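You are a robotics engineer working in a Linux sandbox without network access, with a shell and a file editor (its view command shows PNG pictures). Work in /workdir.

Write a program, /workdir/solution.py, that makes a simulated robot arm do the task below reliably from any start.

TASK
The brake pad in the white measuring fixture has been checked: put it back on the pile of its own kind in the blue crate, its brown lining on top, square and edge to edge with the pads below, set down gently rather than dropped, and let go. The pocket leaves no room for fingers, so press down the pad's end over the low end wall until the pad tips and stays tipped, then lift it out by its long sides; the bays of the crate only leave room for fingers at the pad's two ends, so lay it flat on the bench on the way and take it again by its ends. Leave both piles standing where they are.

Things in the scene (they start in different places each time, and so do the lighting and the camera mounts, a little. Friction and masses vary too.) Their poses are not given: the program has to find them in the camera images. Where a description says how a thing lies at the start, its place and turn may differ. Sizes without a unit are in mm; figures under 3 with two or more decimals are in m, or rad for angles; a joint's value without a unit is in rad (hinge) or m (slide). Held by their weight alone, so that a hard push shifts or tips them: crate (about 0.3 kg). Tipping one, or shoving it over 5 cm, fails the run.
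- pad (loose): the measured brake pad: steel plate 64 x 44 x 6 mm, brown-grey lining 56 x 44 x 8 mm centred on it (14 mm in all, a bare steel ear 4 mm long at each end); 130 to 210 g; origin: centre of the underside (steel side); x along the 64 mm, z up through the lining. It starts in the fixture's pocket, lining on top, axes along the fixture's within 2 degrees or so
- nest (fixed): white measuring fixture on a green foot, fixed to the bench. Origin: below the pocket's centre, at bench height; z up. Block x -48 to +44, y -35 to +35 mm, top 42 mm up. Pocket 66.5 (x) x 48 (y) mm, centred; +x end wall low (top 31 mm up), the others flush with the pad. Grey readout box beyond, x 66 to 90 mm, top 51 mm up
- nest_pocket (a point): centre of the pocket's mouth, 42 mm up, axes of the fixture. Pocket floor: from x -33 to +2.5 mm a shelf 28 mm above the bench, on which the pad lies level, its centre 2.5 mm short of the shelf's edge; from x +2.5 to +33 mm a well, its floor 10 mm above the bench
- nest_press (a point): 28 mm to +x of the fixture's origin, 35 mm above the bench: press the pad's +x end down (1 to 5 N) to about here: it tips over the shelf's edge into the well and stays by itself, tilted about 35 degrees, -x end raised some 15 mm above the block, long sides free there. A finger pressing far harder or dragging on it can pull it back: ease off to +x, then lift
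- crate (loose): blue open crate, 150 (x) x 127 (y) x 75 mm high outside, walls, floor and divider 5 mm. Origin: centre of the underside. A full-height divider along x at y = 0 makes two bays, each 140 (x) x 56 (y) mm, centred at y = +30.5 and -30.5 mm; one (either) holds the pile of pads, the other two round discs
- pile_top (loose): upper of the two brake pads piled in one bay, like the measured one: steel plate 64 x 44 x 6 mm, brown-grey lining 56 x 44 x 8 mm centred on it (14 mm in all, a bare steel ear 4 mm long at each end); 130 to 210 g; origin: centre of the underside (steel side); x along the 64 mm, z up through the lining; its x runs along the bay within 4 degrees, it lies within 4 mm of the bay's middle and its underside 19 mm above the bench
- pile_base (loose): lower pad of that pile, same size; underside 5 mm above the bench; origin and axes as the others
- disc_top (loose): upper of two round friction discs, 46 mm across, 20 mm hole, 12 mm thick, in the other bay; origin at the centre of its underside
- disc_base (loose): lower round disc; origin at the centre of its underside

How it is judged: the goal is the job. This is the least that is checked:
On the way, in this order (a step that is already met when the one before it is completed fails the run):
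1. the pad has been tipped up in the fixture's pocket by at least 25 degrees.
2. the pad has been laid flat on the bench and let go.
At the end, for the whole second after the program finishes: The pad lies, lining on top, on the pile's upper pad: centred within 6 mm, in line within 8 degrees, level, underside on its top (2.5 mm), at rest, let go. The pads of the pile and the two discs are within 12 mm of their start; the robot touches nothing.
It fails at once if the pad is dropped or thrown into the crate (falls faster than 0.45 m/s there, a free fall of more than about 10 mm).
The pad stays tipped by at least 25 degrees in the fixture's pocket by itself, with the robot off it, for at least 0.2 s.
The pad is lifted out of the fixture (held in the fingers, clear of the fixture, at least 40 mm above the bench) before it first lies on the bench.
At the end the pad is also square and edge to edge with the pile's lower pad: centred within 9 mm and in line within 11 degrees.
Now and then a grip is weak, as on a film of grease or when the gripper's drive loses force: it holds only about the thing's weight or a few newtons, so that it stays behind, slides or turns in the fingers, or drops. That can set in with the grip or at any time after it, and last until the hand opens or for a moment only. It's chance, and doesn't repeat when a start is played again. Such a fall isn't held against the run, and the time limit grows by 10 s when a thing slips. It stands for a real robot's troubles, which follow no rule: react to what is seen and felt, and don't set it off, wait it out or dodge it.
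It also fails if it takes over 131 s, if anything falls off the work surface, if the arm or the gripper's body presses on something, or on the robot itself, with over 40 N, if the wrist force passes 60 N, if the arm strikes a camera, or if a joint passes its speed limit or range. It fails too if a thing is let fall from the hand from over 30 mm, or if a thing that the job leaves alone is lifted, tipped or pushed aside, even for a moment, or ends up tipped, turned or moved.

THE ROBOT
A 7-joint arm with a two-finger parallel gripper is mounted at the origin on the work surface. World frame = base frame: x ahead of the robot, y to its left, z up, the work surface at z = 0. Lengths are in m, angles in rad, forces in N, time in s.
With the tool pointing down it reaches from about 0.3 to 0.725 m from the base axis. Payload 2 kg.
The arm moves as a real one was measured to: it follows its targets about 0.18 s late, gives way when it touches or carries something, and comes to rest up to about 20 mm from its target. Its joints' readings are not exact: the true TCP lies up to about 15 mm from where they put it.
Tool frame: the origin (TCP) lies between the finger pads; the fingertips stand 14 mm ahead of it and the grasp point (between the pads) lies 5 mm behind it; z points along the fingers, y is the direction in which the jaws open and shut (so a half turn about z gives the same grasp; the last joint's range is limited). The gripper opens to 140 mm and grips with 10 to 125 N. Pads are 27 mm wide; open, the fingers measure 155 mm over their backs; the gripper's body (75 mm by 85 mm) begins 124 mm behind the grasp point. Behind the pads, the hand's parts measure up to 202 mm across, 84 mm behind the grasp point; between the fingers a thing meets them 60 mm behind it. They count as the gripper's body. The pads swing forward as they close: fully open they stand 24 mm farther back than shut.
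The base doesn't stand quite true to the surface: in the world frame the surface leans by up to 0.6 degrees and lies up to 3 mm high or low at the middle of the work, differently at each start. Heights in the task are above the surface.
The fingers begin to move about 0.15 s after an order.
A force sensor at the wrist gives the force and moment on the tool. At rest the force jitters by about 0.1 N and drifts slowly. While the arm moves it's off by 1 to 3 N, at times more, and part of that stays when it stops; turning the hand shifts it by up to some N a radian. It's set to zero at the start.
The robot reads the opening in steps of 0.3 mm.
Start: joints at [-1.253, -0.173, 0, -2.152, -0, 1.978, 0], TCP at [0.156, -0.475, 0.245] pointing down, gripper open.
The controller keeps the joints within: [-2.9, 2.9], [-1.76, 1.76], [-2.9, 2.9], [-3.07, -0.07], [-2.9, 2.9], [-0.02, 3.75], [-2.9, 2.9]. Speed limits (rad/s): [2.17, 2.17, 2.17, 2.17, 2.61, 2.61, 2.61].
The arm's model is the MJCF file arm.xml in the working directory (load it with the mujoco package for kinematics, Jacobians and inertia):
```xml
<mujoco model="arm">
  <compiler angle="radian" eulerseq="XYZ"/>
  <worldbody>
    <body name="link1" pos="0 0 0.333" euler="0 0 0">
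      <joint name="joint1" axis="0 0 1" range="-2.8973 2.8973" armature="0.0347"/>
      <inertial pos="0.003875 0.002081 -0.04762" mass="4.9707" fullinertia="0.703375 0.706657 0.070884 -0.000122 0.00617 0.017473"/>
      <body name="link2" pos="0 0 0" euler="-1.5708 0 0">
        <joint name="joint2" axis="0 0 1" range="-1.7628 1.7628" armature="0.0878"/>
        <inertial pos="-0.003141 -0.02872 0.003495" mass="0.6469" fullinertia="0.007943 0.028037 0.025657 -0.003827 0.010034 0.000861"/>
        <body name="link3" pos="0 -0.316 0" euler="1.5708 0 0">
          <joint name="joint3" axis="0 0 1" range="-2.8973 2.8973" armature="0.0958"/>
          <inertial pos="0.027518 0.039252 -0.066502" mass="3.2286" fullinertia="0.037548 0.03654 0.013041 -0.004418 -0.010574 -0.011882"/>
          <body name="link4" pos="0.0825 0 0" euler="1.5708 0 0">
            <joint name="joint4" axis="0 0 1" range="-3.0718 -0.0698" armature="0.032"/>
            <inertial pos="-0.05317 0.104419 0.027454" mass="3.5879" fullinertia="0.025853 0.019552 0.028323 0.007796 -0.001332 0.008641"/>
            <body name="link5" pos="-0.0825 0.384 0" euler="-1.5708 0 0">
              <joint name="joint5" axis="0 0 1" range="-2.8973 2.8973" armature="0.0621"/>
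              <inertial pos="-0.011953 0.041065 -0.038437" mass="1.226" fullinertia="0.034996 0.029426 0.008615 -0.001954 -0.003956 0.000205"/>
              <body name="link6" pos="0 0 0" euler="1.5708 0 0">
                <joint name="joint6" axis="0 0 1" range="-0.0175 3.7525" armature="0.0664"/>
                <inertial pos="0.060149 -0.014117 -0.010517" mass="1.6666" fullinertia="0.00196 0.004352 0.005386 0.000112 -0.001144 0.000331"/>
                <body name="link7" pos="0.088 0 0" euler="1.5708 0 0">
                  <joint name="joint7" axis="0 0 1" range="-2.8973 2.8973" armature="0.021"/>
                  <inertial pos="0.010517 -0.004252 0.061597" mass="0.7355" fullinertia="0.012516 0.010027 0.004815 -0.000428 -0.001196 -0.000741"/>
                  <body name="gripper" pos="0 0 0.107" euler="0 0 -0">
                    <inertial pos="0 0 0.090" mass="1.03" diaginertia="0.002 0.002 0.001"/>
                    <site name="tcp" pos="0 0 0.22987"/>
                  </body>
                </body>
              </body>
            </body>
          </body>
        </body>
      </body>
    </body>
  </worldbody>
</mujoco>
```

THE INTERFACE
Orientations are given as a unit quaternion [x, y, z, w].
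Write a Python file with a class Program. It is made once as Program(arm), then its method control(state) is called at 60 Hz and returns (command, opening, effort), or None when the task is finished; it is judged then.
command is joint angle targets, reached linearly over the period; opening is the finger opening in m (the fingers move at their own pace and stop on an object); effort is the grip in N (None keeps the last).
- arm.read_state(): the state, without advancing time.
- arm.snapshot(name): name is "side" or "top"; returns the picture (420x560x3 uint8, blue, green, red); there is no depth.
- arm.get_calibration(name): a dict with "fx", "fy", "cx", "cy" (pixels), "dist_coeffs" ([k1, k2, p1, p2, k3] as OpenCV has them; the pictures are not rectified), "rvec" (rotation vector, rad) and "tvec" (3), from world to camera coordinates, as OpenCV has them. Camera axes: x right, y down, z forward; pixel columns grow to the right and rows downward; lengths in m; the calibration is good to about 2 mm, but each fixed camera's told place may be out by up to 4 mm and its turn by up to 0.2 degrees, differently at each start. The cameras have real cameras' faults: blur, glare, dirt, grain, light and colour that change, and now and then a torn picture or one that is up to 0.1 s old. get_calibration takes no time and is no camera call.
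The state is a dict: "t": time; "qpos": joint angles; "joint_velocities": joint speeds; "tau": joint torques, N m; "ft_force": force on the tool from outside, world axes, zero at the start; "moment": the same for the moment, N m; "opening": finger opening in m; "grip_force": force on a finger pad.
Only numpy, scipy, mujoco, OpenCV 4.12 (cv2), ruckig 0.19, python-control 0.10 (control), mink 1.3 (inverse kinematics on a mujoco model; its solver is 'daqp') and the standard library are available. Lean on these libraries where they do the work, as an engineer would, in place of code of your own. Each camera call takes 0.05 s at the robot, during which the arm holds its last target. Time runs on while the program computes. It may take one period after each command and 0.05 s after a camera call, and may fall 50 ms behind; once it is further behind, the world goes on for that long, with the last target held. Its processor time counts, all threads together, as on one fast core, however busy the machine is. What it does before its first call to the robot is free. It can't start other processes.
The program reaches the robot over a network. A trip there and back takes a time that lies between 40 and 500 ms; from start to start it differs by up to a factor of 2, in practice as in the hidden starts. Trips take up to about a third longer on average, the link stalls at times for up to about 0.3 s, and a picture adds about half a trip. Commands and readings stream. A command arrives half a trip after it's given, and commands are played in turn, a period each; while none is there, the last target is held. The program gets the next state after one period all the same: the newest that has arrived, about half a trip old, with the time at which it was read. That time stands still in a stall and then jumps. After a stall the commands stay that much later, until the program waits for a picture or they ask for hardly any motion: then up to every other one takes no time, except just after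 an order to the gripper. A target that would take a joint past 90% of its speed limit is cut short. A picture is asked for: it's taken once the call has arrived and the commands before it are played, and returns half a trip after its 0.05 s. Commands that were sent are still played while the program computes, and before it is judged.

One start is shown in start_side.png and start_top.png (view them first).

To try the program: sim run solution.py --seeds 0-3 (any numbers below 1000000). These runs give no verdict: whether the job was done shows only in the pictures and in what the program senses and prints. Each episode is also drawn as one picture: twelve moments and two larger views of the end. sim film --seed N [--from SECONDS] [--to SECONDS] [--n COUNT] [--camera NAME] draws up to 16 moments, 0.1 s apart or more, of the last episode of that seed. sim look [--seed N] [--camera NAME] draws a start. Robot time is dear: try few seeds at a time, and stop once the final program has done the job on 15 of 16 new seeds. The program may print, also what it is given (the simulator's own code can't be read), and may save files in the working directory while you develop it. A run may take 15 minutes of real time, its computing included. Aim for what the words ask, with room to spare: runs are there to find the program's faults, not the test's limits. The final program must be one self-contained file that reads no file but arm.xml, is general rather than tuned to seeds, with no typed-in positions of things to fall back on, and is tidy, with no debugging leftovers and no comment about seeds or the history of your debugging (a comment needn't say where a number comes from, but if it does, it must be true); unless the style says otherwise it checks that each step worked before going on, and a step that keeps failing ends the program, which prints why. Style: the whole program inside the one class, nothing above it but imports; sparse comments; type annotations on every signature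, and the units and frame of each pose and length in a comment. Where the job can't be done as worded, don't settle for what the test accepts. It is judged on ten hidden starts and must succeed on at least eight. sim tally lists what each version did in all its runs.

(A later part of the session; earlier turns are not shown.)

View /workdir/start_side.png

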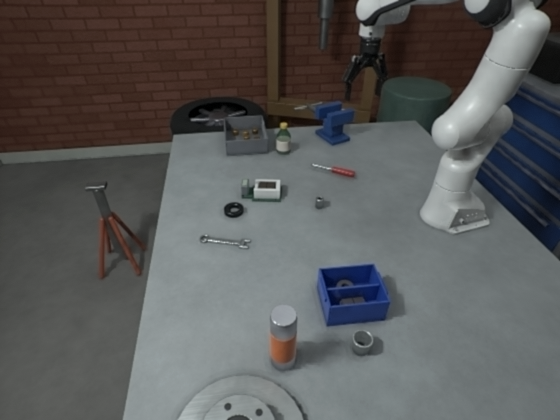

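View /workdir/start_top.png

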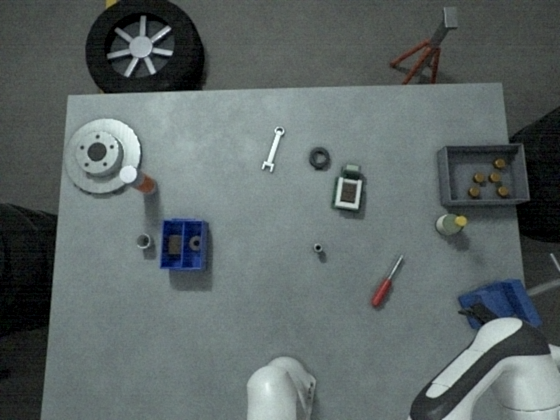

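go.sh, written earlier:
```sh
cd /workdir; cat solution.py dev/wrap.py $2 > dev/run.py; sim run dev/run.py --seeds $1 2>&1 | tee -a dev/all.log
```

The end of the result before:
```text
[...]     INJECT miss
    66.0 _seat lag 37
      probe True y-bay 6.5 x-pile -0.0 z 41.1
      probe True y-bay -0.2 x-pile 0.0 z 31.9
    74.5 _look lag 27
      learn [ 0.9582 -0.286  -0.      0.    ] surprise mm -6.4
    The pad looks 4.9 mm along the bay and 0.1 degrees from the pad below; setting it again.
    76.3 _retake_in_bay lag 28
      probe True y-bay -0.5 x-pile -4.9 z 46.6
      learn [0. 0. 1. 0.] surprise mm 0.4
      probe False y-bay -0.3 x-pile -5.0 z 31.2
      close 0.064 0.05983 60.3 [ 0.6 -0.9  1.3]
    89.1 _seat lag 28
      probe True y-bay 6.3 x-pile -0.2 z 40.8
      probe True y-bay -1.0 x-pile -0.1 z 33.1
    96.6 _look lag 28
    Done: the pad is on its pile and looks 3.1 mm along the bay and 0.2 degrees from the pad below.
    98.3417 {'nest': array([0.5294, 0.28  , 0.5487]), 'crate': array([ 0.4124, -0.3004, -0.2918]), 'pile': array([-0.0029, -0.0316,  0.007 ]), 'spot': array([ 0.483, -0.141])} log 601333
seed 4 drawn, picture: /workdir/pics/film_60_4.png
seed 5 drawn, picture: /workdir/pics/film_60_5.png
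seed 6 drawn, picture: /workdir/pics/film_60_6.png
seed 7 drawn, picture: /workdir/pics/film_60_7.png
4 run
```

```bash
cd /workdir && sim film --seed 4 --from 29 --to 34 --n 12; sim film --help 2>&1 | head -20
```

View /workdir/pics/film_60_4.png

```text
picture: /workdir/pics/part_1_4.png
usage: sim film [-h] [--seed SEED] [--from START] [--to STOP] [--n N]
                [--camera CAMERA]

options:
  -h, --help       show this help message and exit
  --seed SEED
  --from START
  --to STOP
  --n N
  --camera CAMERA
```

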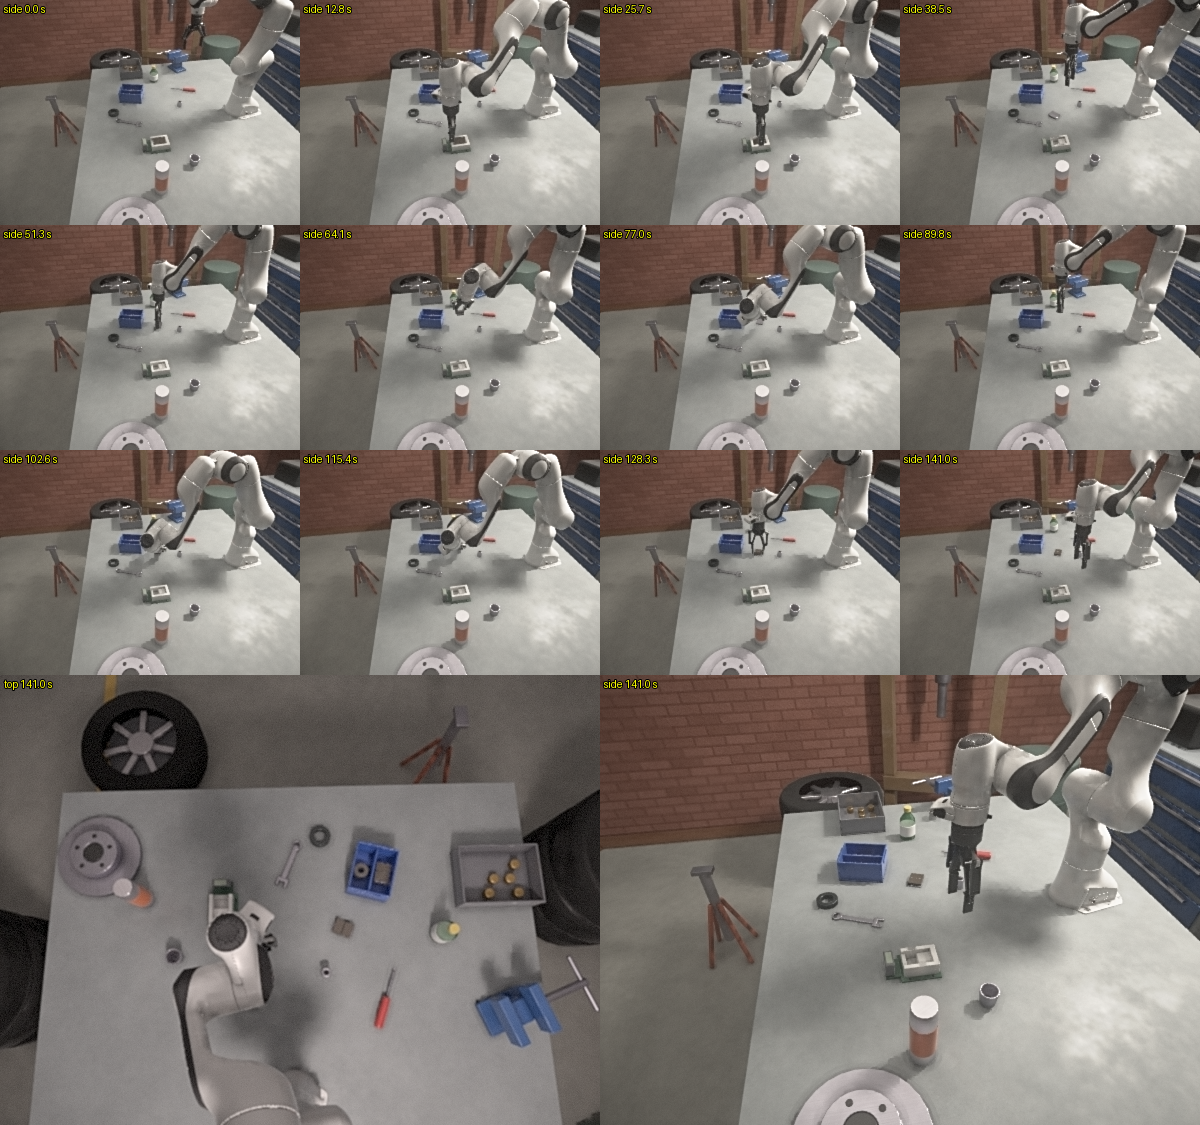

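```bash
cd /workdir && sim film --seed 4 --from 62 --to 78 --n 16; python dev/plot.py 140264 60 78
```

View /workdir/pics/part_2_4.png

View /workdir/dev/p.png

```text
picture: /workdir/pics/part_2_4.png
[[-0.35 -1.82  0.33  1.41  0.55  0.06 -0.02]
 [ 0.88  1.34  0.9   1.14  0.73  0.55  0.52]] [ 0.0022  0.0053  0.0024 -0.0079  0.0005 -0.0043 -0.     -0.0032 -0.0002
 -0.0001  0.0017 -0.0002 -0.001  -0.0014  0.0003  0.0023]
```

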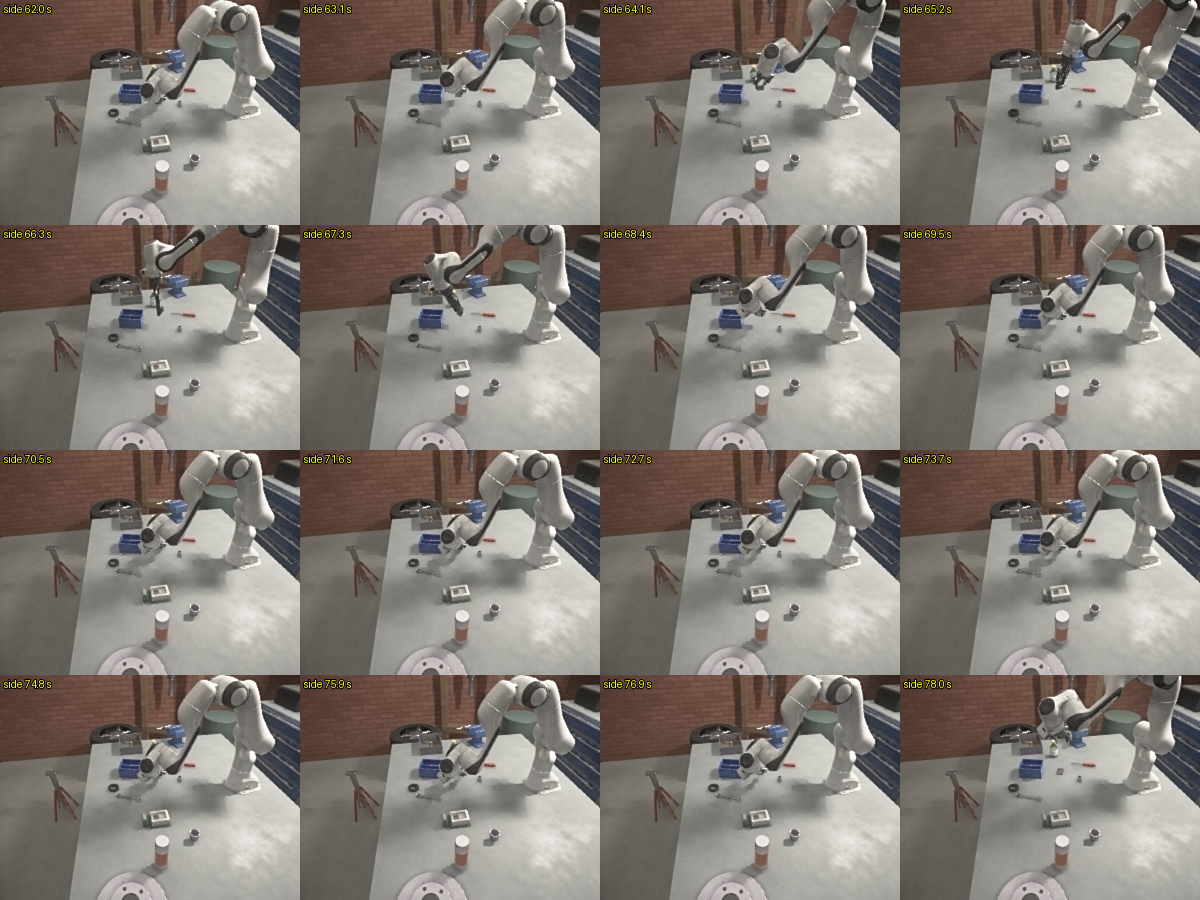

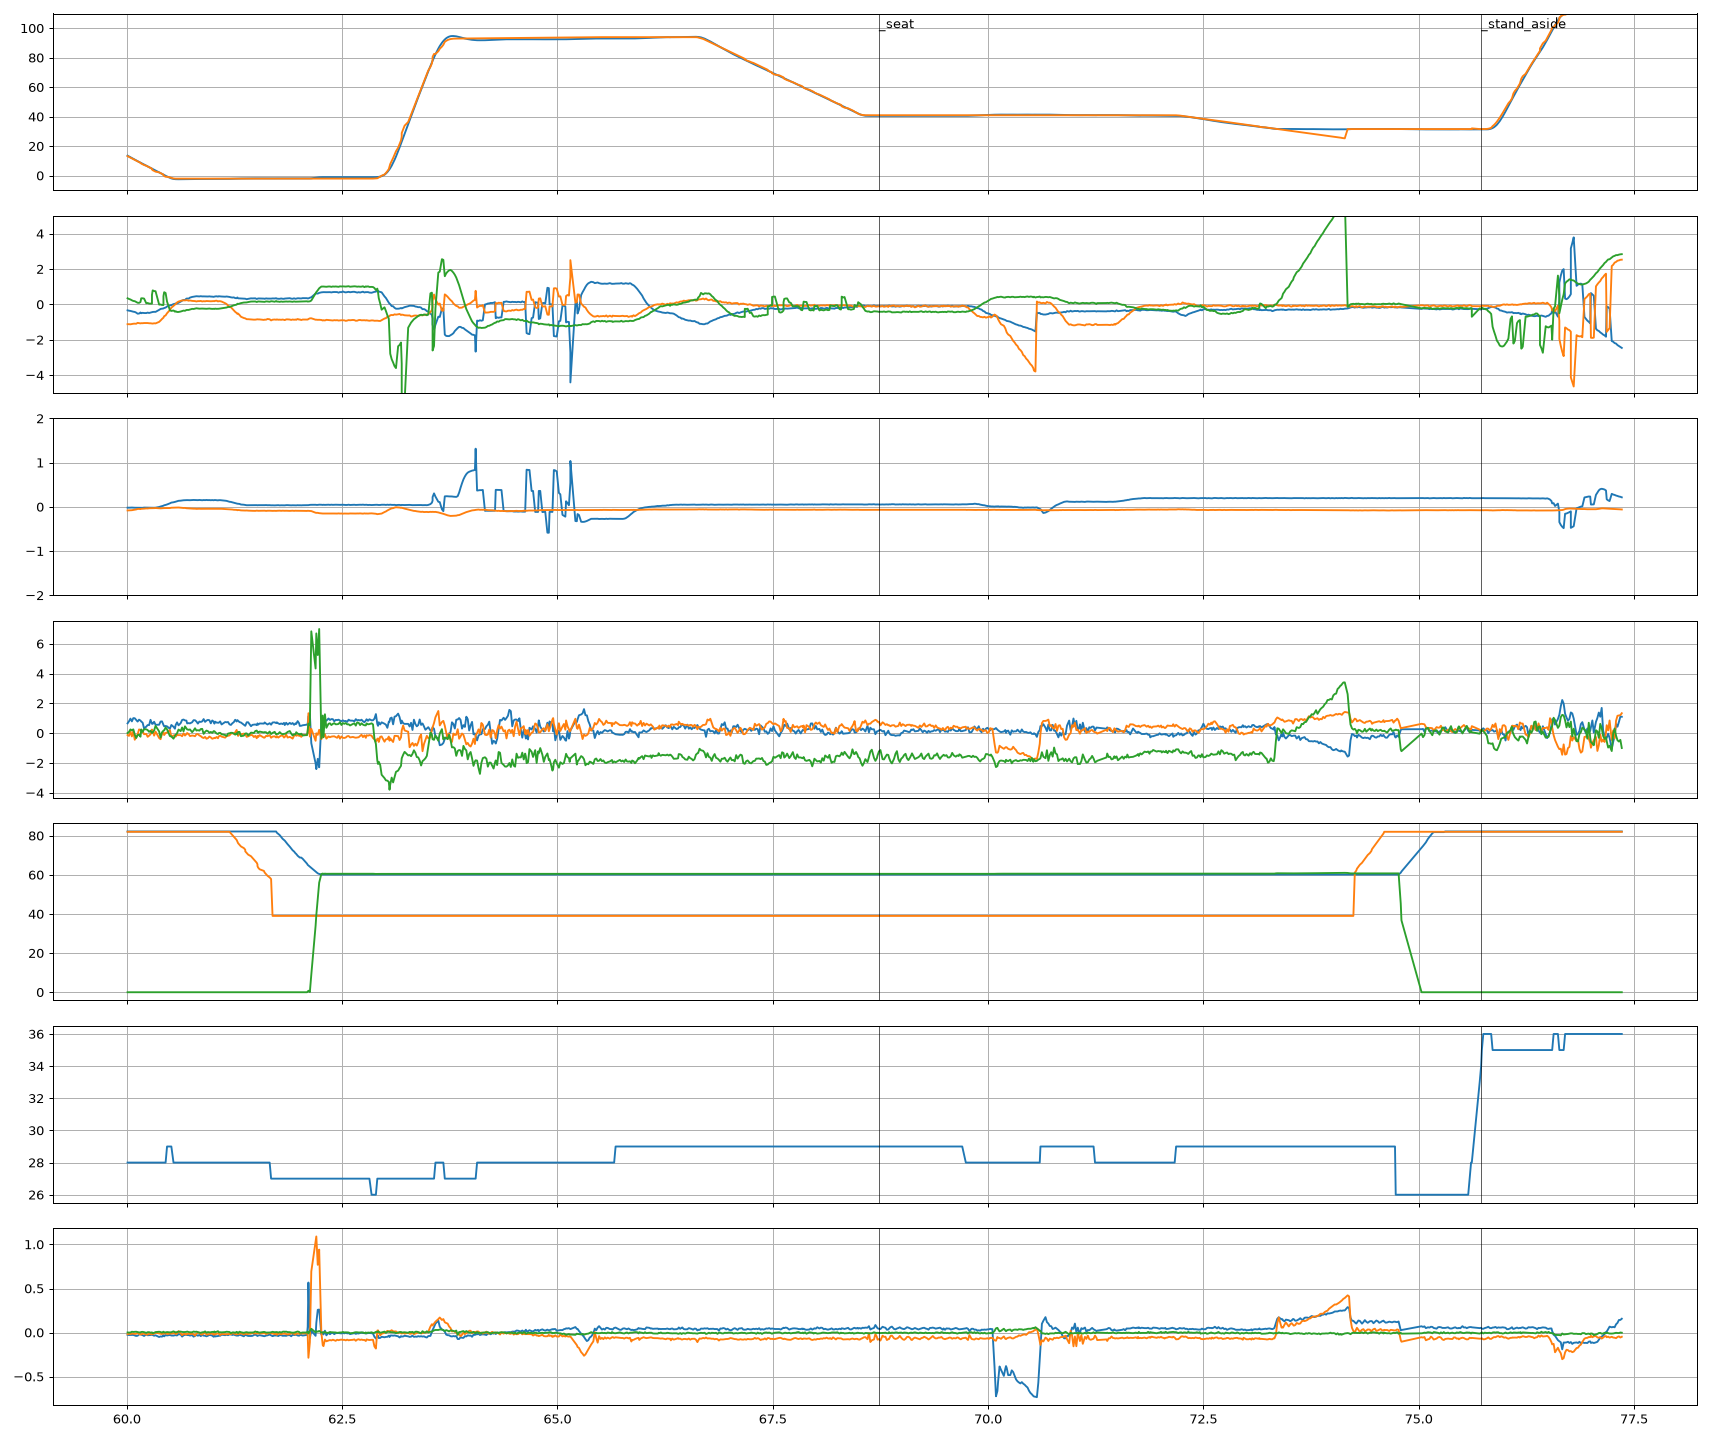

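```bash
cd /workdir && sim film --seed 4 --from 70 --to 80.5 --n 16 --camera top; sim film --seed 4 --from 113 --to 122 --n 16 --camera top; python - <<'E'
import cv2,numpy as np,glob
out=[]
for f in ['pics/part_3_4.png','pics/part_4_4.png']:
    im=cv2.imread(f);print(im.shape)
    h,w=im.shape[0]//4,im.shape[1]//4
    c=[cv2.resize(im[r*h:(r+1)*h,k*w:(k+1)*w][85:165,140:220],None,fx=2.4,fy=2.4,interpolation=cv2.INTER_CUBIC) for r in range(4) for k in range(4)]
    out+=[np.hstack(c[:8]),np.hstack(c[8:])]
cv2.imwrite('dev/p.png',np.vstack(out))
E
```

View /workdir/dev/p.png

```text
picture: /workdir/pics/part_3_4.png
picture: /workdir/pics/part_4_4.png
(900, 1200, 3)
(900, 1200, 3)
```

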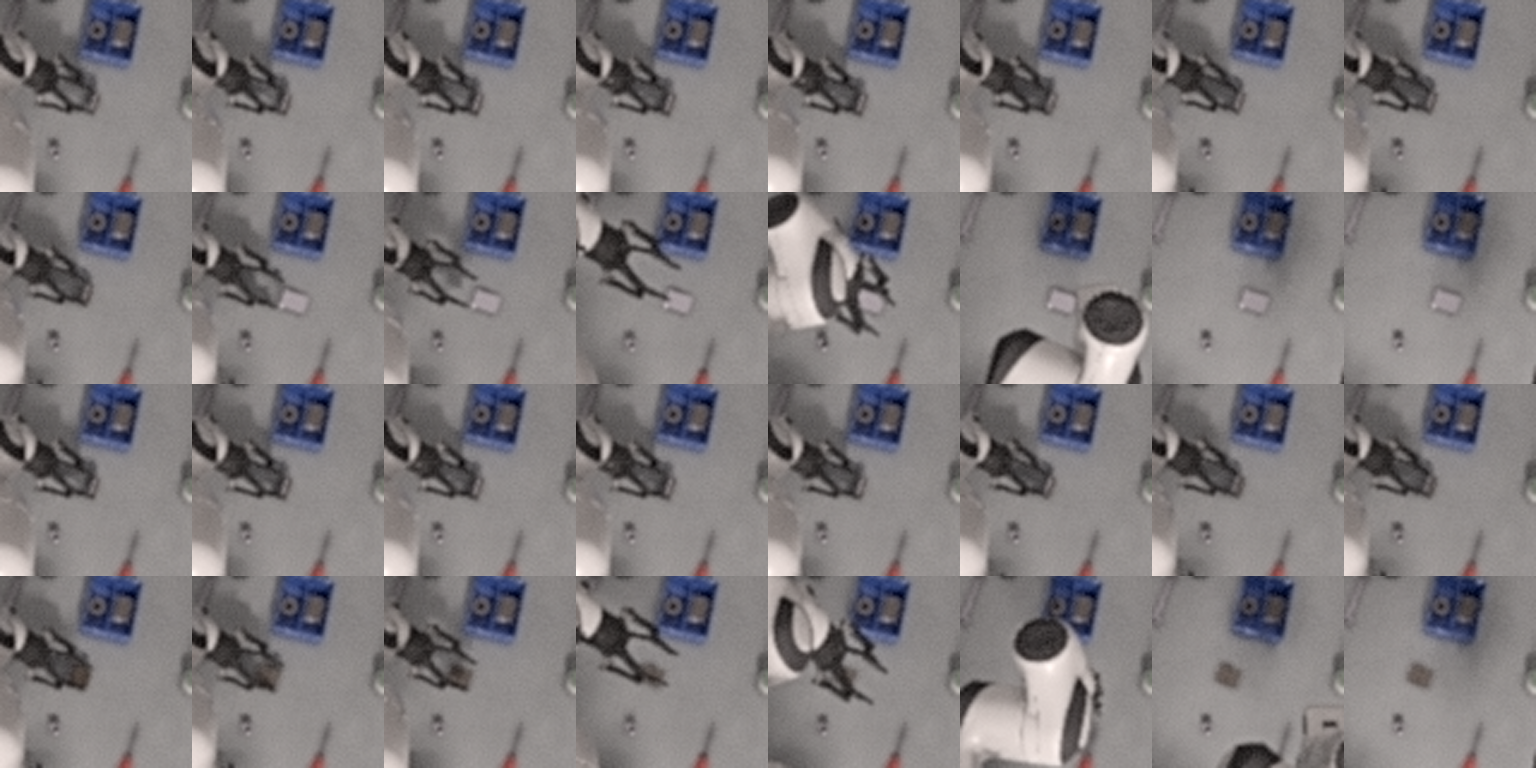

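```bash
cd /workdir && python - <<'E'
import sys;sys.path.insert(0,'dev')
from ed import Ed
e=Ed()
e.rep("lean = np.radians(50)","lean = np.radians(57)")
e.save()
e=Ed('/workdir/dev/wrap.py')
e.rep("        if r is None:\n            keep","        if r is None or (st['t'] > 125 and not s.notes and not s.notes.update(late=1)):\n            keep")
e.save()
E
echo "{140264:(1,1.6,0.0002,60),248913:(1,1.0,0.0002,22),148068:(1,0.3,0.0004,900)}" > dev/plan.txt
bash dev/go.sh 4-6 dev/inj.py
```

```text
seed 4: ran (86.97 s, 2.84 s of it while the program computed)
  peaks (forces smoothed over 0.04 s; joint_speed as a share of its limit): {'wrist_N': 9.88, 'joint_speed': 0.6}
  printed:
    0.0 _feel_nest lag 30
      learn [-0. -0. -1.  0.] surprise mm 7.5
      learn [ 1.     -0.0089 -0.      0.    ] surprise mm -8.1
      learn [0.0089 1.     0.     0.    ] surprise mm 0.9
    19.5 _tip_pad lag 28
    23.9 _lift_out lag 28
      close 0.044 0.03999 59.2 [0.8 0.  0.8]
    29.2 _lay_down lag 27
    INJECT 0.0002 30.2167 [0.5175665149636517, 0.12381123256931845, 0.10775971197870554, -0.43391447022002894, -0.15550911761876718]
    At 31.8 s the pad slipped in the fingers; looking for the pad.
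    31.8 _back_off lag 28
    32.5 _look lag 28
      found ('bench', array([0.5059, 0.0566, 1.3098]))
    34.6 _square_up lag 28
      learn [0. 0. 1. 0.] surprise mm -0.5
      close 0.044 0.04278 20.2 [0.1 0.6 0. ]
      close 0.064 0.06262 20.9 [0.2 0.6 0.1]
    55.6 _look lag 28
      learn [-0.9665  0.2567  0.      0.    ] surprise mm -2.0
      learn [0.2562 0.9666 0.     0.    ] surprise mm -0.4
    58.0 _carry_into_bay lag 28
      probe False y-bay 295.9 x-pile -215.4 z -2.6
      close 0.064 0.06014 60.6 [0.9 0.8 1.2]
      probe False y-bay 0.7 x-pile 0.0 z 39.7
    73.0 _seat lag 32
      probe True y-bay 3.5 x-pile -1.1 z 41.4
      probe True y-bay -4.9 x-pile -0.2 z 32.8
    80.8 _look lag 28
    Done: the pad is on its pile and looks 2.8 mm along the bay and 0.5 degrees from the pad below.
    82.475 {'nest': array([ 0.5373,  0.2111, -0.0089]), 'crate': array([ 0.6395, -0.2526, -0.2571]), 'pile': array([ 0.0086, -0.032 ,  0.035 ]), 'spot': array([ 0.468, -0.177])} log 140264
seed 5: ran (77.76 s, 2.58 s of it while the program computed)
  peaks (forces smoothed over 0.04 s; joint_speed as a share of its limit): {'wrist_N': 14.11, 'joint_speed': 0.6}
  printed:
    0.0 _feel_nest lag 30
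      learn [-0. -0. -1.  0.] surprise mm 6.9
      learn [0.7704 0.6375 0.     0.    ] surprise mm -3.9
      learn [-0.6375  0.7704  0.      0.    ] surprise mm 5.3
    15.8 _tip_pad lag 24
    19.4 _lift_out lag 18
      close 0.044 0.03999 59.4 [0.4 0.7 0.4]
    24.2 _lay_down lag 19
    INJECT 0.0002 24.575 [0.5159110746696831, 0.31237835133262826, 0.10441566324524794, 0.6908838122798527, -0.00031250000000000006]
      early 50.9
    28.9 _roll_flat lag 19
    32.0 _lay_down lag 19
    At 33.4 s the pad had moved in the fingers; looking for the pad.
    33.4 _back_off lag 19
    34.4 _look lag 22
      found ('bench', array([ 0.5876, -0.0163,  1.5558]))
    35.8 _square_up lag 25
      learn [0. 0. 1. 0.] surprise mm 2.0
      close 0.044 0.0434 20.1 [ 1.1 -0.6  0.2]
      close 0.064 0.06262 21.1 [-0.3 -0.6  0.6]
    51.1 _look lag 19
      learn [ 0.9999 -0.014   0.      0.    ] surprise mm -2.1
      learn [0.019  0.9998 0.     0.    ] surprise mm 1.5
    53.0 _carry_into_bay lag 19
      probe False y-bay 228.7 x-pile -0.5 z -2.3
      close 0.064 0.06014 60.8 [ 0.8 -0.9  0.9]
      probe False y-bay -1.0 x-pile -0.2 z 40.4
    66.8 _seat lag 19
      probe True y-bay 4.4 x-pile -0.2 z 41.0
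      probe True y-bay -0.3 x-pile -0.4 z 31.6
    72.3 _look lag 19
    Done: the pad is on its pile and looks 1.5 mm along the bay and 0.6 degrees from the pad below.
    73.9 {'nest': array([0.5185, 0.3147, 0.6913]), 'crate': array([ 0.5437, -0.2114, -0.2284]), 'pile': array([-0.0008, -0.029 ,  0.0123]), 'spot': array([ 0.588, -0.042])} log 248913
seed 6: ran (81.38 s, 2.23 s of it while the program computed)
  peaks (forces smoothed over 0.04 s; joint_speed as a share of its limit): {'wrist_N': 8.08, 'joint_speed': 0.61}
  printed:
    0.0 _feel_nest lag 30
      learn [-0. -0. -1.  0.] surprise mm 8.1
      learn [0.9927 0.1206 0.     0.    ] surprise mm -6.7
      learn [-0.1206  0.9927  0.      0.    ] surprise mm 1.5
    18.3 _tip_pad lag 26
    22.8 _lift_out lag 22
      close 0.044 0.03999 59.3 [ 0.1 -0.3  0.6]
    INJECT 0.0004 26.6667 [0.525567726220707, 0.2849550305386258, 0.05353333333333335, 0.12087704983293979, 1.054995504810541e-99]
    27.0 _lay_down lag 22
      early 46.1
    31.0 _roll_flat lag 22
    34.3 _lay_down lag 28
    At 35.9 s the pad had moved in the fingers; looking for the pad.
    35.9 _back_off lag 22
    36.9 _look lag 22
      found ('bench', array([0.6272, 0.0176, 1.4977]))
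    39.1 _square_up lag 23
      learn [0. 0. 1. 0.] surprise mm 0.7
      close 0.044 0.0434 19.9 [ 0.2 -0.6  0.4]
      close 0.064 0.06293 20.5 [ 0.9 -0.5  1.2]
    55.3 _look lag 22
      learn [ 0.9974 -0.0717  0.      0.    ] surprise mm 1.7
      learn [0.0705 0.9975 0.     0.    ] surprise mm 0.1
    57.3 _carry_into_bay lag 25
      probe False y-bay 230.5 x-pile -10.8 z -2.8
      close 0.064 0.06014 60.2 [0.8 0.  1.4]
      probe False y-bay 0.8 x-pile 0.3 z 40.4
    70.0 _seat lag 32
      probe True y-bay 6.7 x-pile -0.6 z 41.5
      probe True y-bay 1.5 x-pile 0.1 z 33.8
    76.1 _look lag 23
    Done: the pad is on its pile and looks 1.4 mm along the bay and 3.0 degrees from the pad below.
    77.7667 {'nest': array([0.529 , 0.2854, 0.1209]), 'crate': array([ 0.6153, -0.1832, -0.1385]), 'pile': array([-0.003 , -0.0303,  0.0182]), 'spot': array([ 0.627, -0.009])} log 148068
seed 4 drawn, picture: /workdir/pics/film_63_4.png
seed 5 drawn, picture: /workdir/pics/film_63_5.png
seed 6 drawn, picture: /workdir/pics/film_63_6.png
3 run
```

```bash
cd /workdir && python - <<'E'
import sys;sys.path.insert(0,'dev')
from ed import Ed
e=Ed()
e.rep("pose + [0, 0, 0.045, 0, 0], 0.15)","pose + [0, 0, 0.058, 0, 0], 0.15)")
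e.rep("self._probe(-self.UP, 0.036, 0.035, force=3.5)","self._probe(-self.UP, 0.049, 0.035, force=3.5)")
e.save()
e=Ed('/workdir/dev/inj.py')
e.rep("        if s.active:\n","        if s.active and mode == 'lost': s.held_width = 0.08; s.active = False; s.done = True\n        if s.active:\n")
e.save()
E
echo "{407951:(1,1.3,0.00012,900),244916:(2,1.2,'lost',1)}" > dev/plan.txt
bash dev/go.sh 0-1 dev/inj.py
```

```text
seed 0: ran (94.07 s, 2.16 s of it while the program computed)
  peaks (forces smoothed over 0.04 s; joint_speed as a share of its limit): {'wrist_N': 11.47, 'joint_speed': 0.62}
  printed:
    0.0 _feel_nest lag 30
      learn [-0. -0. -1.  0.] surprise mm 8.0
      learn [ 0.6347 -0.7728 -0.      0.    ] surprise mm -5.2
      learn [0.7728 0.6347 0.     0.    ] surprise mm -2.1
    17.1 _tip_pad lag 26
    21.8 _lift_out lag 26
      close 0.044 0.03999 59.3 [0.8 0.3 0.6]
    25.8 _lay_down lag 31
      early 2.1
    34.0 _square_up lag 38
      learn [0. 0. 1. 0.] surprise mm 0.8
      close 0.044 0.04278 20.2 [0.1 0.4 0. ]
      close 0.064 0.06386 2.7 [0.4 0.2 0.1]
    47.8 _look lag 26
      learn [ 0.9915 -0.1298  0.      0.    ] surprise mm -1.6
      learn [0.1313 0.9913 0.     0.    ] surprise mm -1.6
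    50.2 _carry_into_bay lag 26
      probe False y-bay 142.2 x-pile -46.1 z -2.8
      close 0.064 0.05983 60.5 [ 0.5 -0.3  1.3]
    INJECT lost 58.6667 [0.5246818150916676, -0.10726710522807154, 0.09320783353838917, -0.4718781096310624, -5.888300466562066e-20]
    At 58.7 s the pad slipped in the fingers; looking for the pad.
    58.7 _back_off lag 26
    65.9 _look lag 29
      found ('bench', array([ 0.5052, -0.0672,  0.8338]))
    68.4 _carry_into_bay lag 34
      probe False y-bay 141.9 x-pile -43.3 z -2.5
      close 0.064 0.06045 59.6 [ 1.  -0.1  1.4]
      probe False y-bay 0.4 x-pile 0.2 z 39.6
    81.3 _seat lag 39
      probe True y-bay -6.1 x-pile 0.2 z 41.2
      probe True y-bay 1.1 x-pile 0.0 z 32.4
    88.5 _look lag 27
    Done: the pad is on its pile and looks 1.8 mm along the bay and 6.7 degrees from the pad below.
    89.975 {'nest': array([ 0.5068,  0.1273, -0.8832]), 'crate': array([ 0.5813, -0.2281,  0.1855]), 'pile': array([-0.0026,  0.0316,  0.035 ]), 'spot': array([ 0.504, -0.066])} log 244916
seed 1: ran (114.94 s, 2.21 s of it while the program computed)
  peaks (forces smoothed over 0.04 s; joint_speed as a share of its limit): {'wrist_N': 6.11, 'joint_speed': 0.8}
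  printed:
    0.0 _feel_nest lag 30
      learn [-0. -0. -1.  0.] surprise mm 5.5
      learn [0.9543 0.299  0.     0.    ] surprise mm -0.5
      learn [-0.299   0.9543  0.      0.    ] surprise mm 13.0
    14.9 _tip_pad lag 21
    18.9 _lift_out lag 21
      close 0.044 0.03999 59.4 [ 0.8 -0.4  0.6]
    22.6 _lay_down lag 21
    INJECT 0.00012 23.2333 [0.4700116323980426, -0.3062755742161751, 0.10911327770881836, 0.4194315770692722, -0.06638337511868671]
    At 24.4 s the pad slipped in the fingers; looking for the pad.
    24.4 _back_off lag 22
    25.4 _look lag 22
      found ('overturned', array([ 0.4695, -0.1762,  0.7502]))
    26.7 _move_to_spot lag 22
      learn [0. 0. 1. 0.] surprise mm -0.1
      close 0.064 0.06076 60.5 [ 0.4 -0.7  1. ]
    36.1 _lay_down lag 21
      early -0.7
    44.5 _turn_over lag 24
      close 0.044 0.04371 4.4 [ 0.7 -0.2  0.6]
      close 0.044 0.04371 7.3 [ 0.9 -0.3  0.8]
      close 0.044 0.04061 59.0 [ 1.  -0.5  1. ]
      early 0.0
    65.6 _roll_flat lag 21
    67.8 _turn_over lag 22
    69.3 _look lag 20
      found ('bench', array([0.5502, 0.1521, 1.8499]))
    72.2 _square_up lag 21
      learn [0. 0. 1. 0.] surprise mm 1.3
      close 0.044 0.04278 20.3 [0.3 0.3 0.4]
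      close 0.064 0.06262 21.1 [0.3 1.  0.7]
    87.7 _look lag 22
      learn [0.9614 0.2752 0.     0.    ] surprise mm -1.4
      learn [-0.2763  0.9611  0.      0.    ] surprise mm -2.5
    89.7 _carry_into_bay lag 22
      probe False y-bay -157.9 x-pile -1.4 z -2.7
      close 0.064 0.05983 60.7 [1.1 0.9 1.1]
      probe False y-bay 0.6 x-pile -0.2 z 40.4
    103.1 _seat lag 21
      probe True y-bay 6.1 x-pile 0.1 z 41.0
      probe True y-bay 0.2 x-pile -0.2 z 32.6
    109.5 _look lag 21
    Done: the pad is on its pile and looks 2.0 mm along the bay and 1.1 degrees from the pad below.
    111.1583 {'nest': array([ 0.4625, -0.3332,  0.3037]), 'crate': array([ 0.5655,  0.3389, -0.0656]), 'pile': array([-0.0014, -0.031 , -0.0183]), 'spot': array([0.54 , 0.165])} log 407951
seed 0 drawn, picture: /workdir/pics/film_65_0.png
seed 1 drawn, picture: /workdir/pics/film_65_1.png
2 run
```

```bash
cd /workdir && python dev/plot.py 407951 48 60 >/dev/null; cp dev/p.png dev/p1.png; python dev/align.py 244916 407951 148068 248913 140264 601333
```

View /workdir/dev/p1.png

View /workdir/dev/p.png

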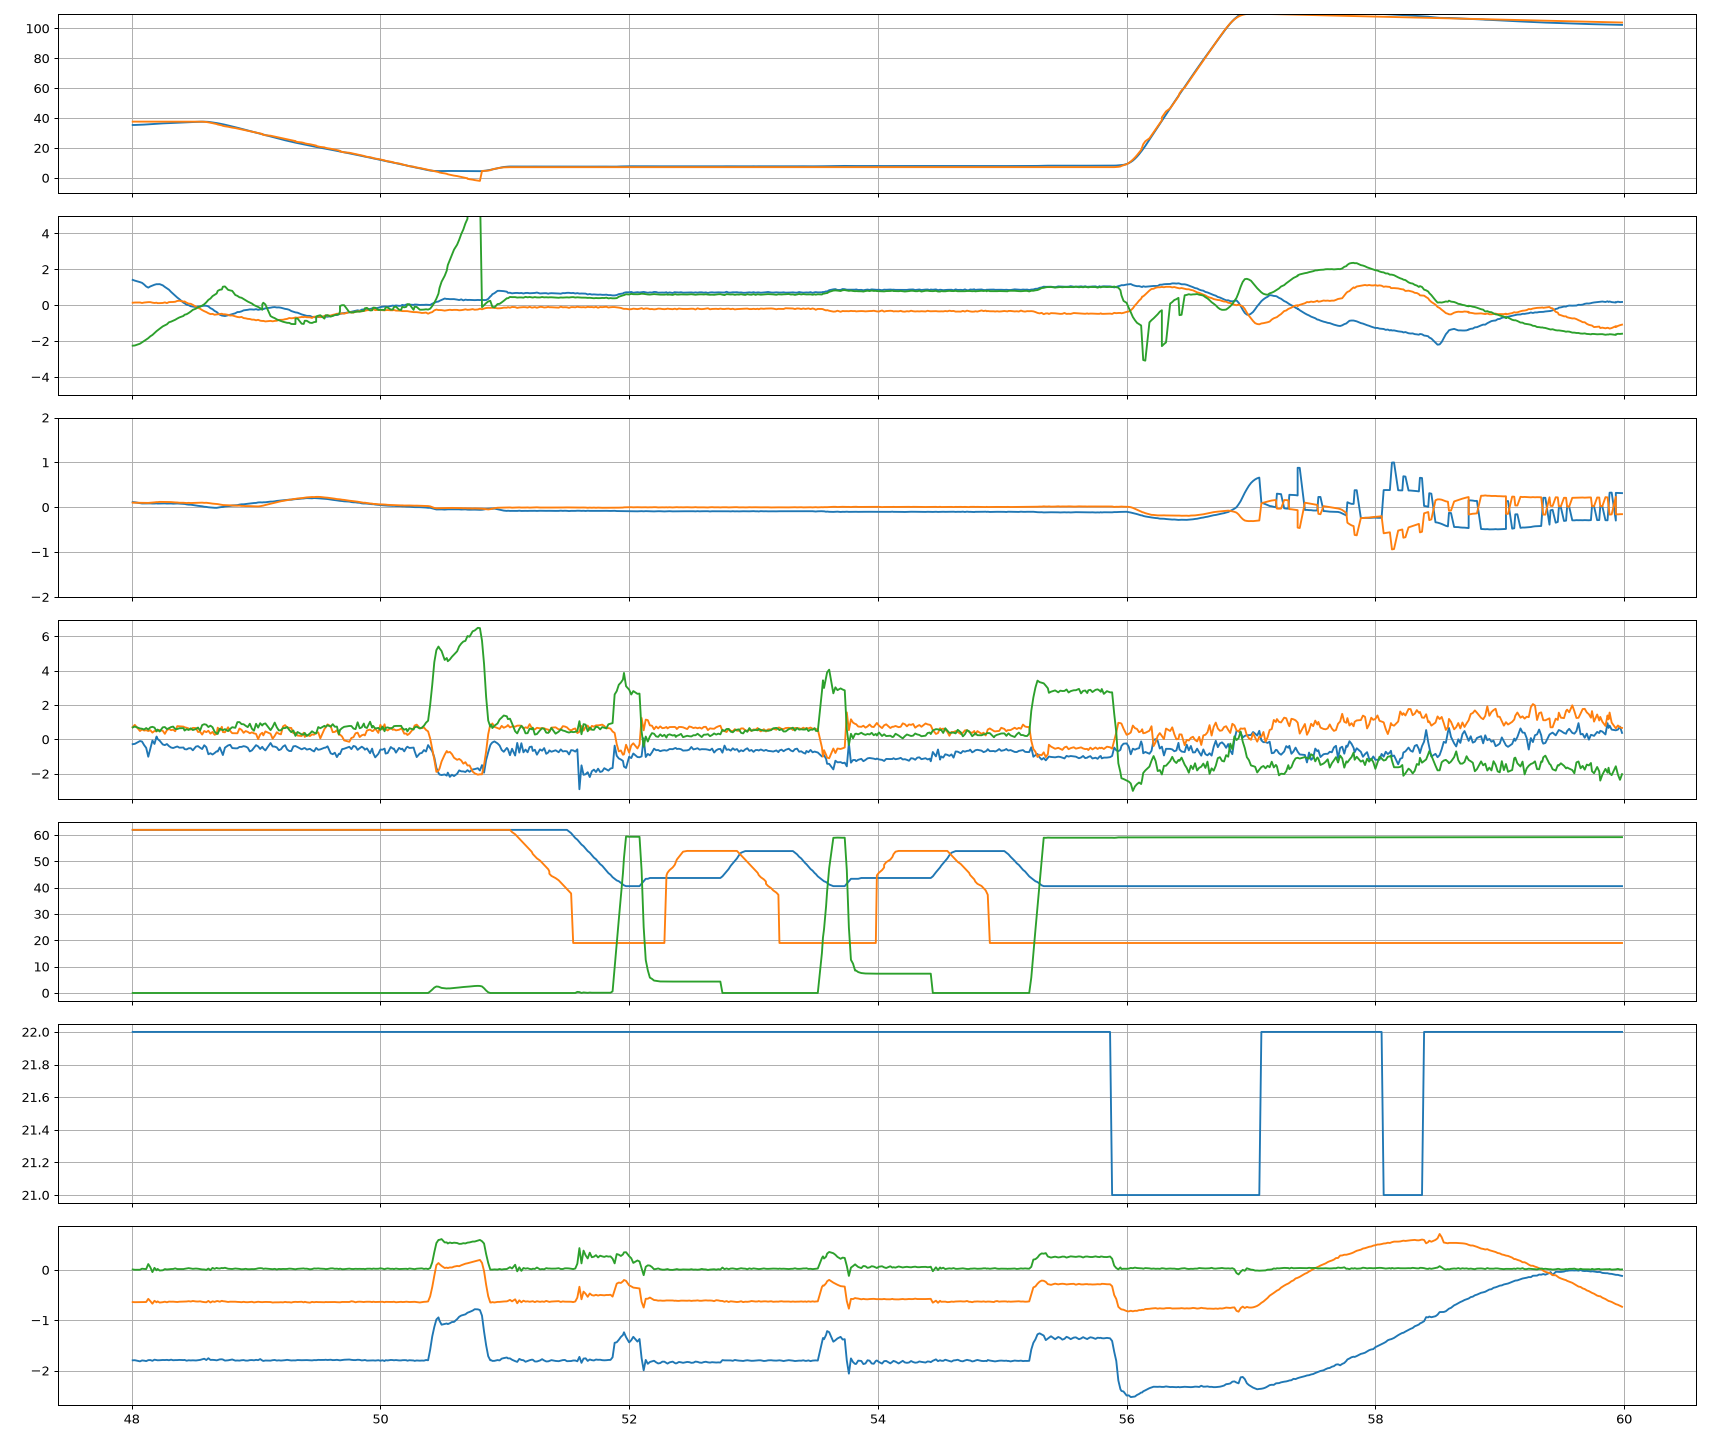

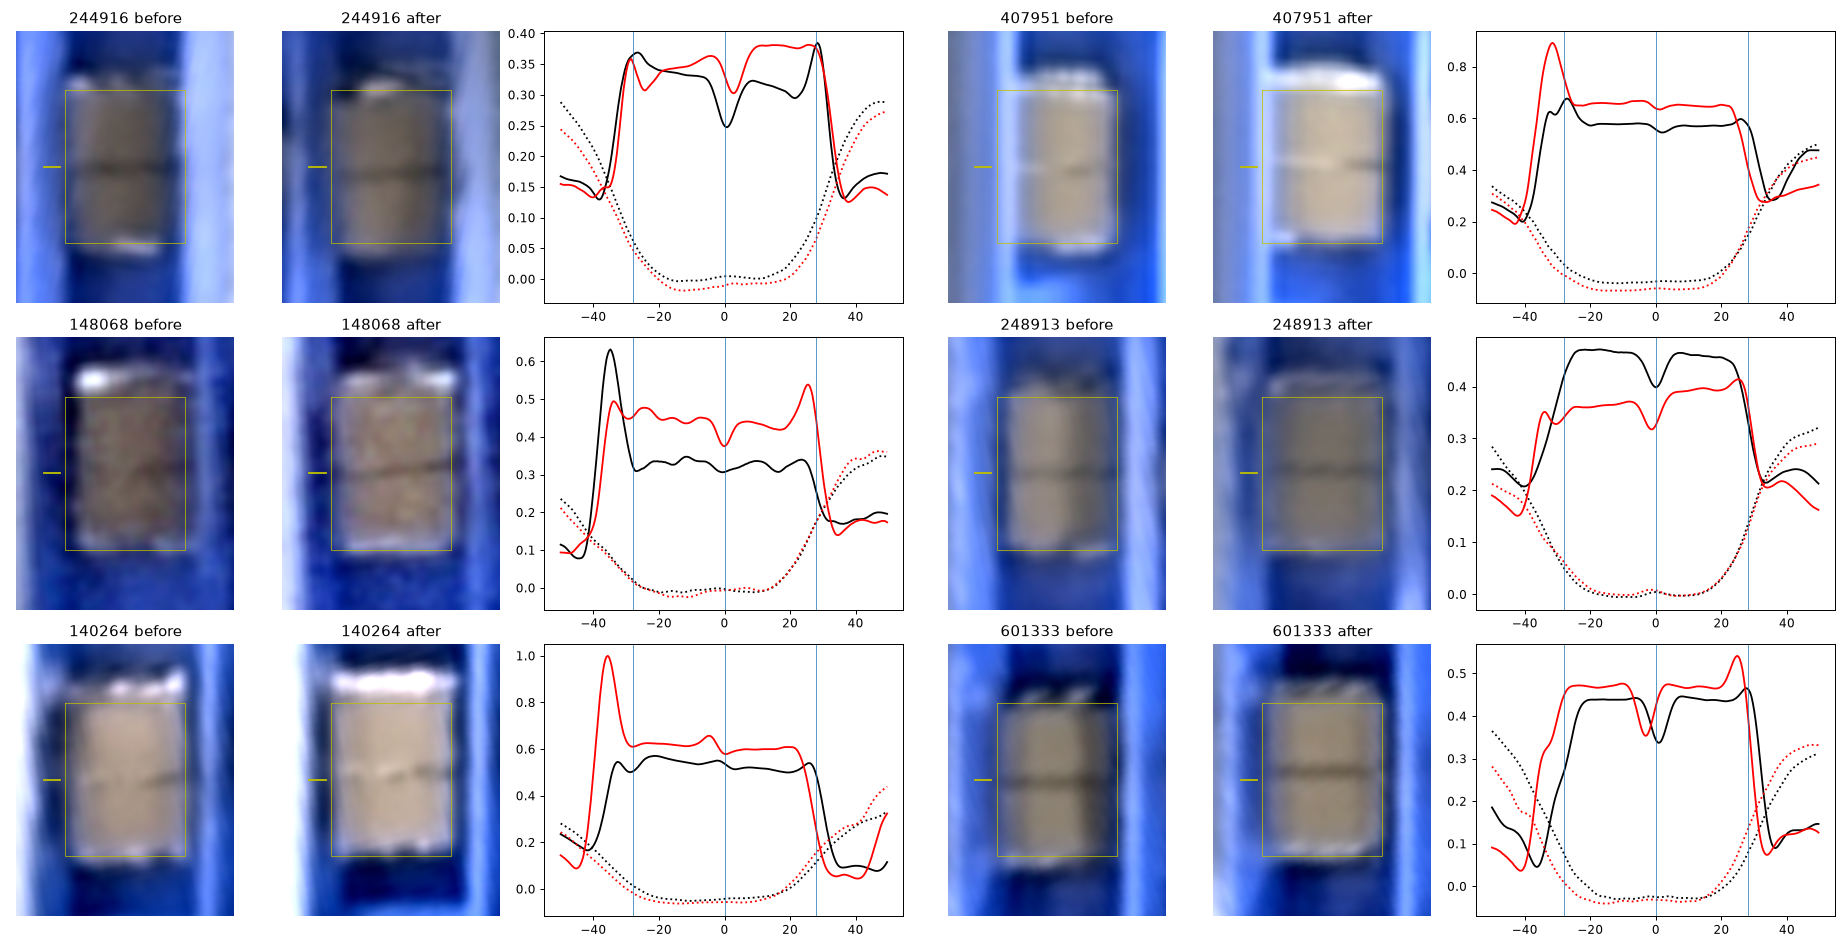

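```bash
cd /workdir && grep "close 0" dev/all.log | awk '{n++; if ($4<15) {w++; print}} END {print n, w}'; python - <<'E'
import pickle,glob,numpy as np
for f in sorted(glob.glob('dev/logs/*.pkl')):
    d=pickle.load(open(f,'rb'));L=d['log']
    t=np.array([l[0]['t'] for l in L]);F=np.array([l[0]['grip_force'] for l in L]);o=np.array([l[0]['opening'] for l in L]);c=np.array([l[4] for l in L])
    sq=(o-c>0.015)&(o>0.03)
    held=np.convolve(sq,np.ones(45),'full')[:len(sq)]==45
    w=held&(F<9)&(F>0.3)
    i=np.flatnonzero(w[1:]&~w[:-1])+1
    print(f,[(round(t[k],1),L[k][5],round(F[k],1),int(w[k:k+600].sum())) for k in i])
E
```

```text
      close 0.044 False 0.03999 59.2 [ 0.4143  0.1225  0.0431 -0.3888 -0.0009] [ 0.4134  0.1226  0.0427 -0.3856  0.    ]
      close 0.044 True 0.03999 59.2 [ 0.4137  0.1222  0.0434 -0.3889 -0.0003] [ 0.4134  0.1226  0.0427 -0.3855  0.    ]
      close 0.044 True 0.04278 20.1 [ 0.5159 -0.1622  0.0055 -1.8749 -0.0016] [ 0.516  -0.162   0.0056 -1.875   0.    ]
      close 0.064 True 0.06262 21.1 [ 0.5161 -0.1626 -0.0019 -0.3042 -0.0017] [ 0.516  -0.1621 -0.0023 -0.3042 -0.0007]
      close 0.064 True 0.06014 60.6 [ 0.5175 -0.1616 -0.0012 -0.299  -0.0027] [ 0.5169 -0.1617 -0.0023 -0.2996  0.    ]
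      close 0.044 True 0.03999 59.2 [ 0.5549 -0.1681  0.0435  0.2599 -0.0029] [ 0.5539 -0.1682  0.0427  0.2581  0.    ]
      close 0.044 True 0.04278 20.0 [ 0.4693 -0.0576  0.0017  1.4501 -0.0001] [ 0.468  -0.057   0.0011  1.4496  0.    ]
      close 0.064 True 0.06262 20.8 [ 0.4684 -0.0567 -0.0021 -0.1217 -0.0014] [ 0.468  -0.057  -0.0023 -0.1212 -0.    ]
      close 0.064 True 0.06014 60.5 [ 0.4696 -0.06   -0.0016 -0.1012 -0.0022] [ 0.4689 -0.0599 -0.0023 -0.1039  0.    ]
      close 0.044 0.04371 6.9 [0.1 0.2 0.1]
      close 0.064 0.06386 2.7 [0.4 0.2 0.1]
      close 0.044 0.04371 4.4 [ 0.7 -0.2  0.6]
      close 0.044 0.04371 7.3 [ 0.9 -0.3  0.8]
109 13
dev/logs/140264.pkl [(np.float64(30.8), '_lay_down', np.float64(5.7), 27)]
dev/logs/141794.pkl []
dev/logs/148068.pkl [(np.float64(27.2), '_lay_down', np.float64(8.9), 465)]
dev/logs/244916.pkl [(np.float64(24.9), '_lift_out', np.float64(2.7), 1), (np.float64(46.8), '_square_up', np.float64(8.3), 10)]
dev/logs/248913.pkl [(np.float64(25.0), '_lay_down', np.float64(7.0), 20)]
dev/logs/266654.pkl []
dev/logs/297009.pkl []
dev/logs/407951.pkl [(np.float64(23.7), '_lay_down', np.float64(6.0), 8), (np.float64(52.2), '_turn_over', np.float64(8.6), 14), (np.float64(53.9), '_turn_over', np.float64(7.4), 5)]
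dev/logs/601333.pkl [(np.float64(88.7), '_retake_in_bay', np.float64(0.4), 5)]
dev/logs/74418.pkl []
```

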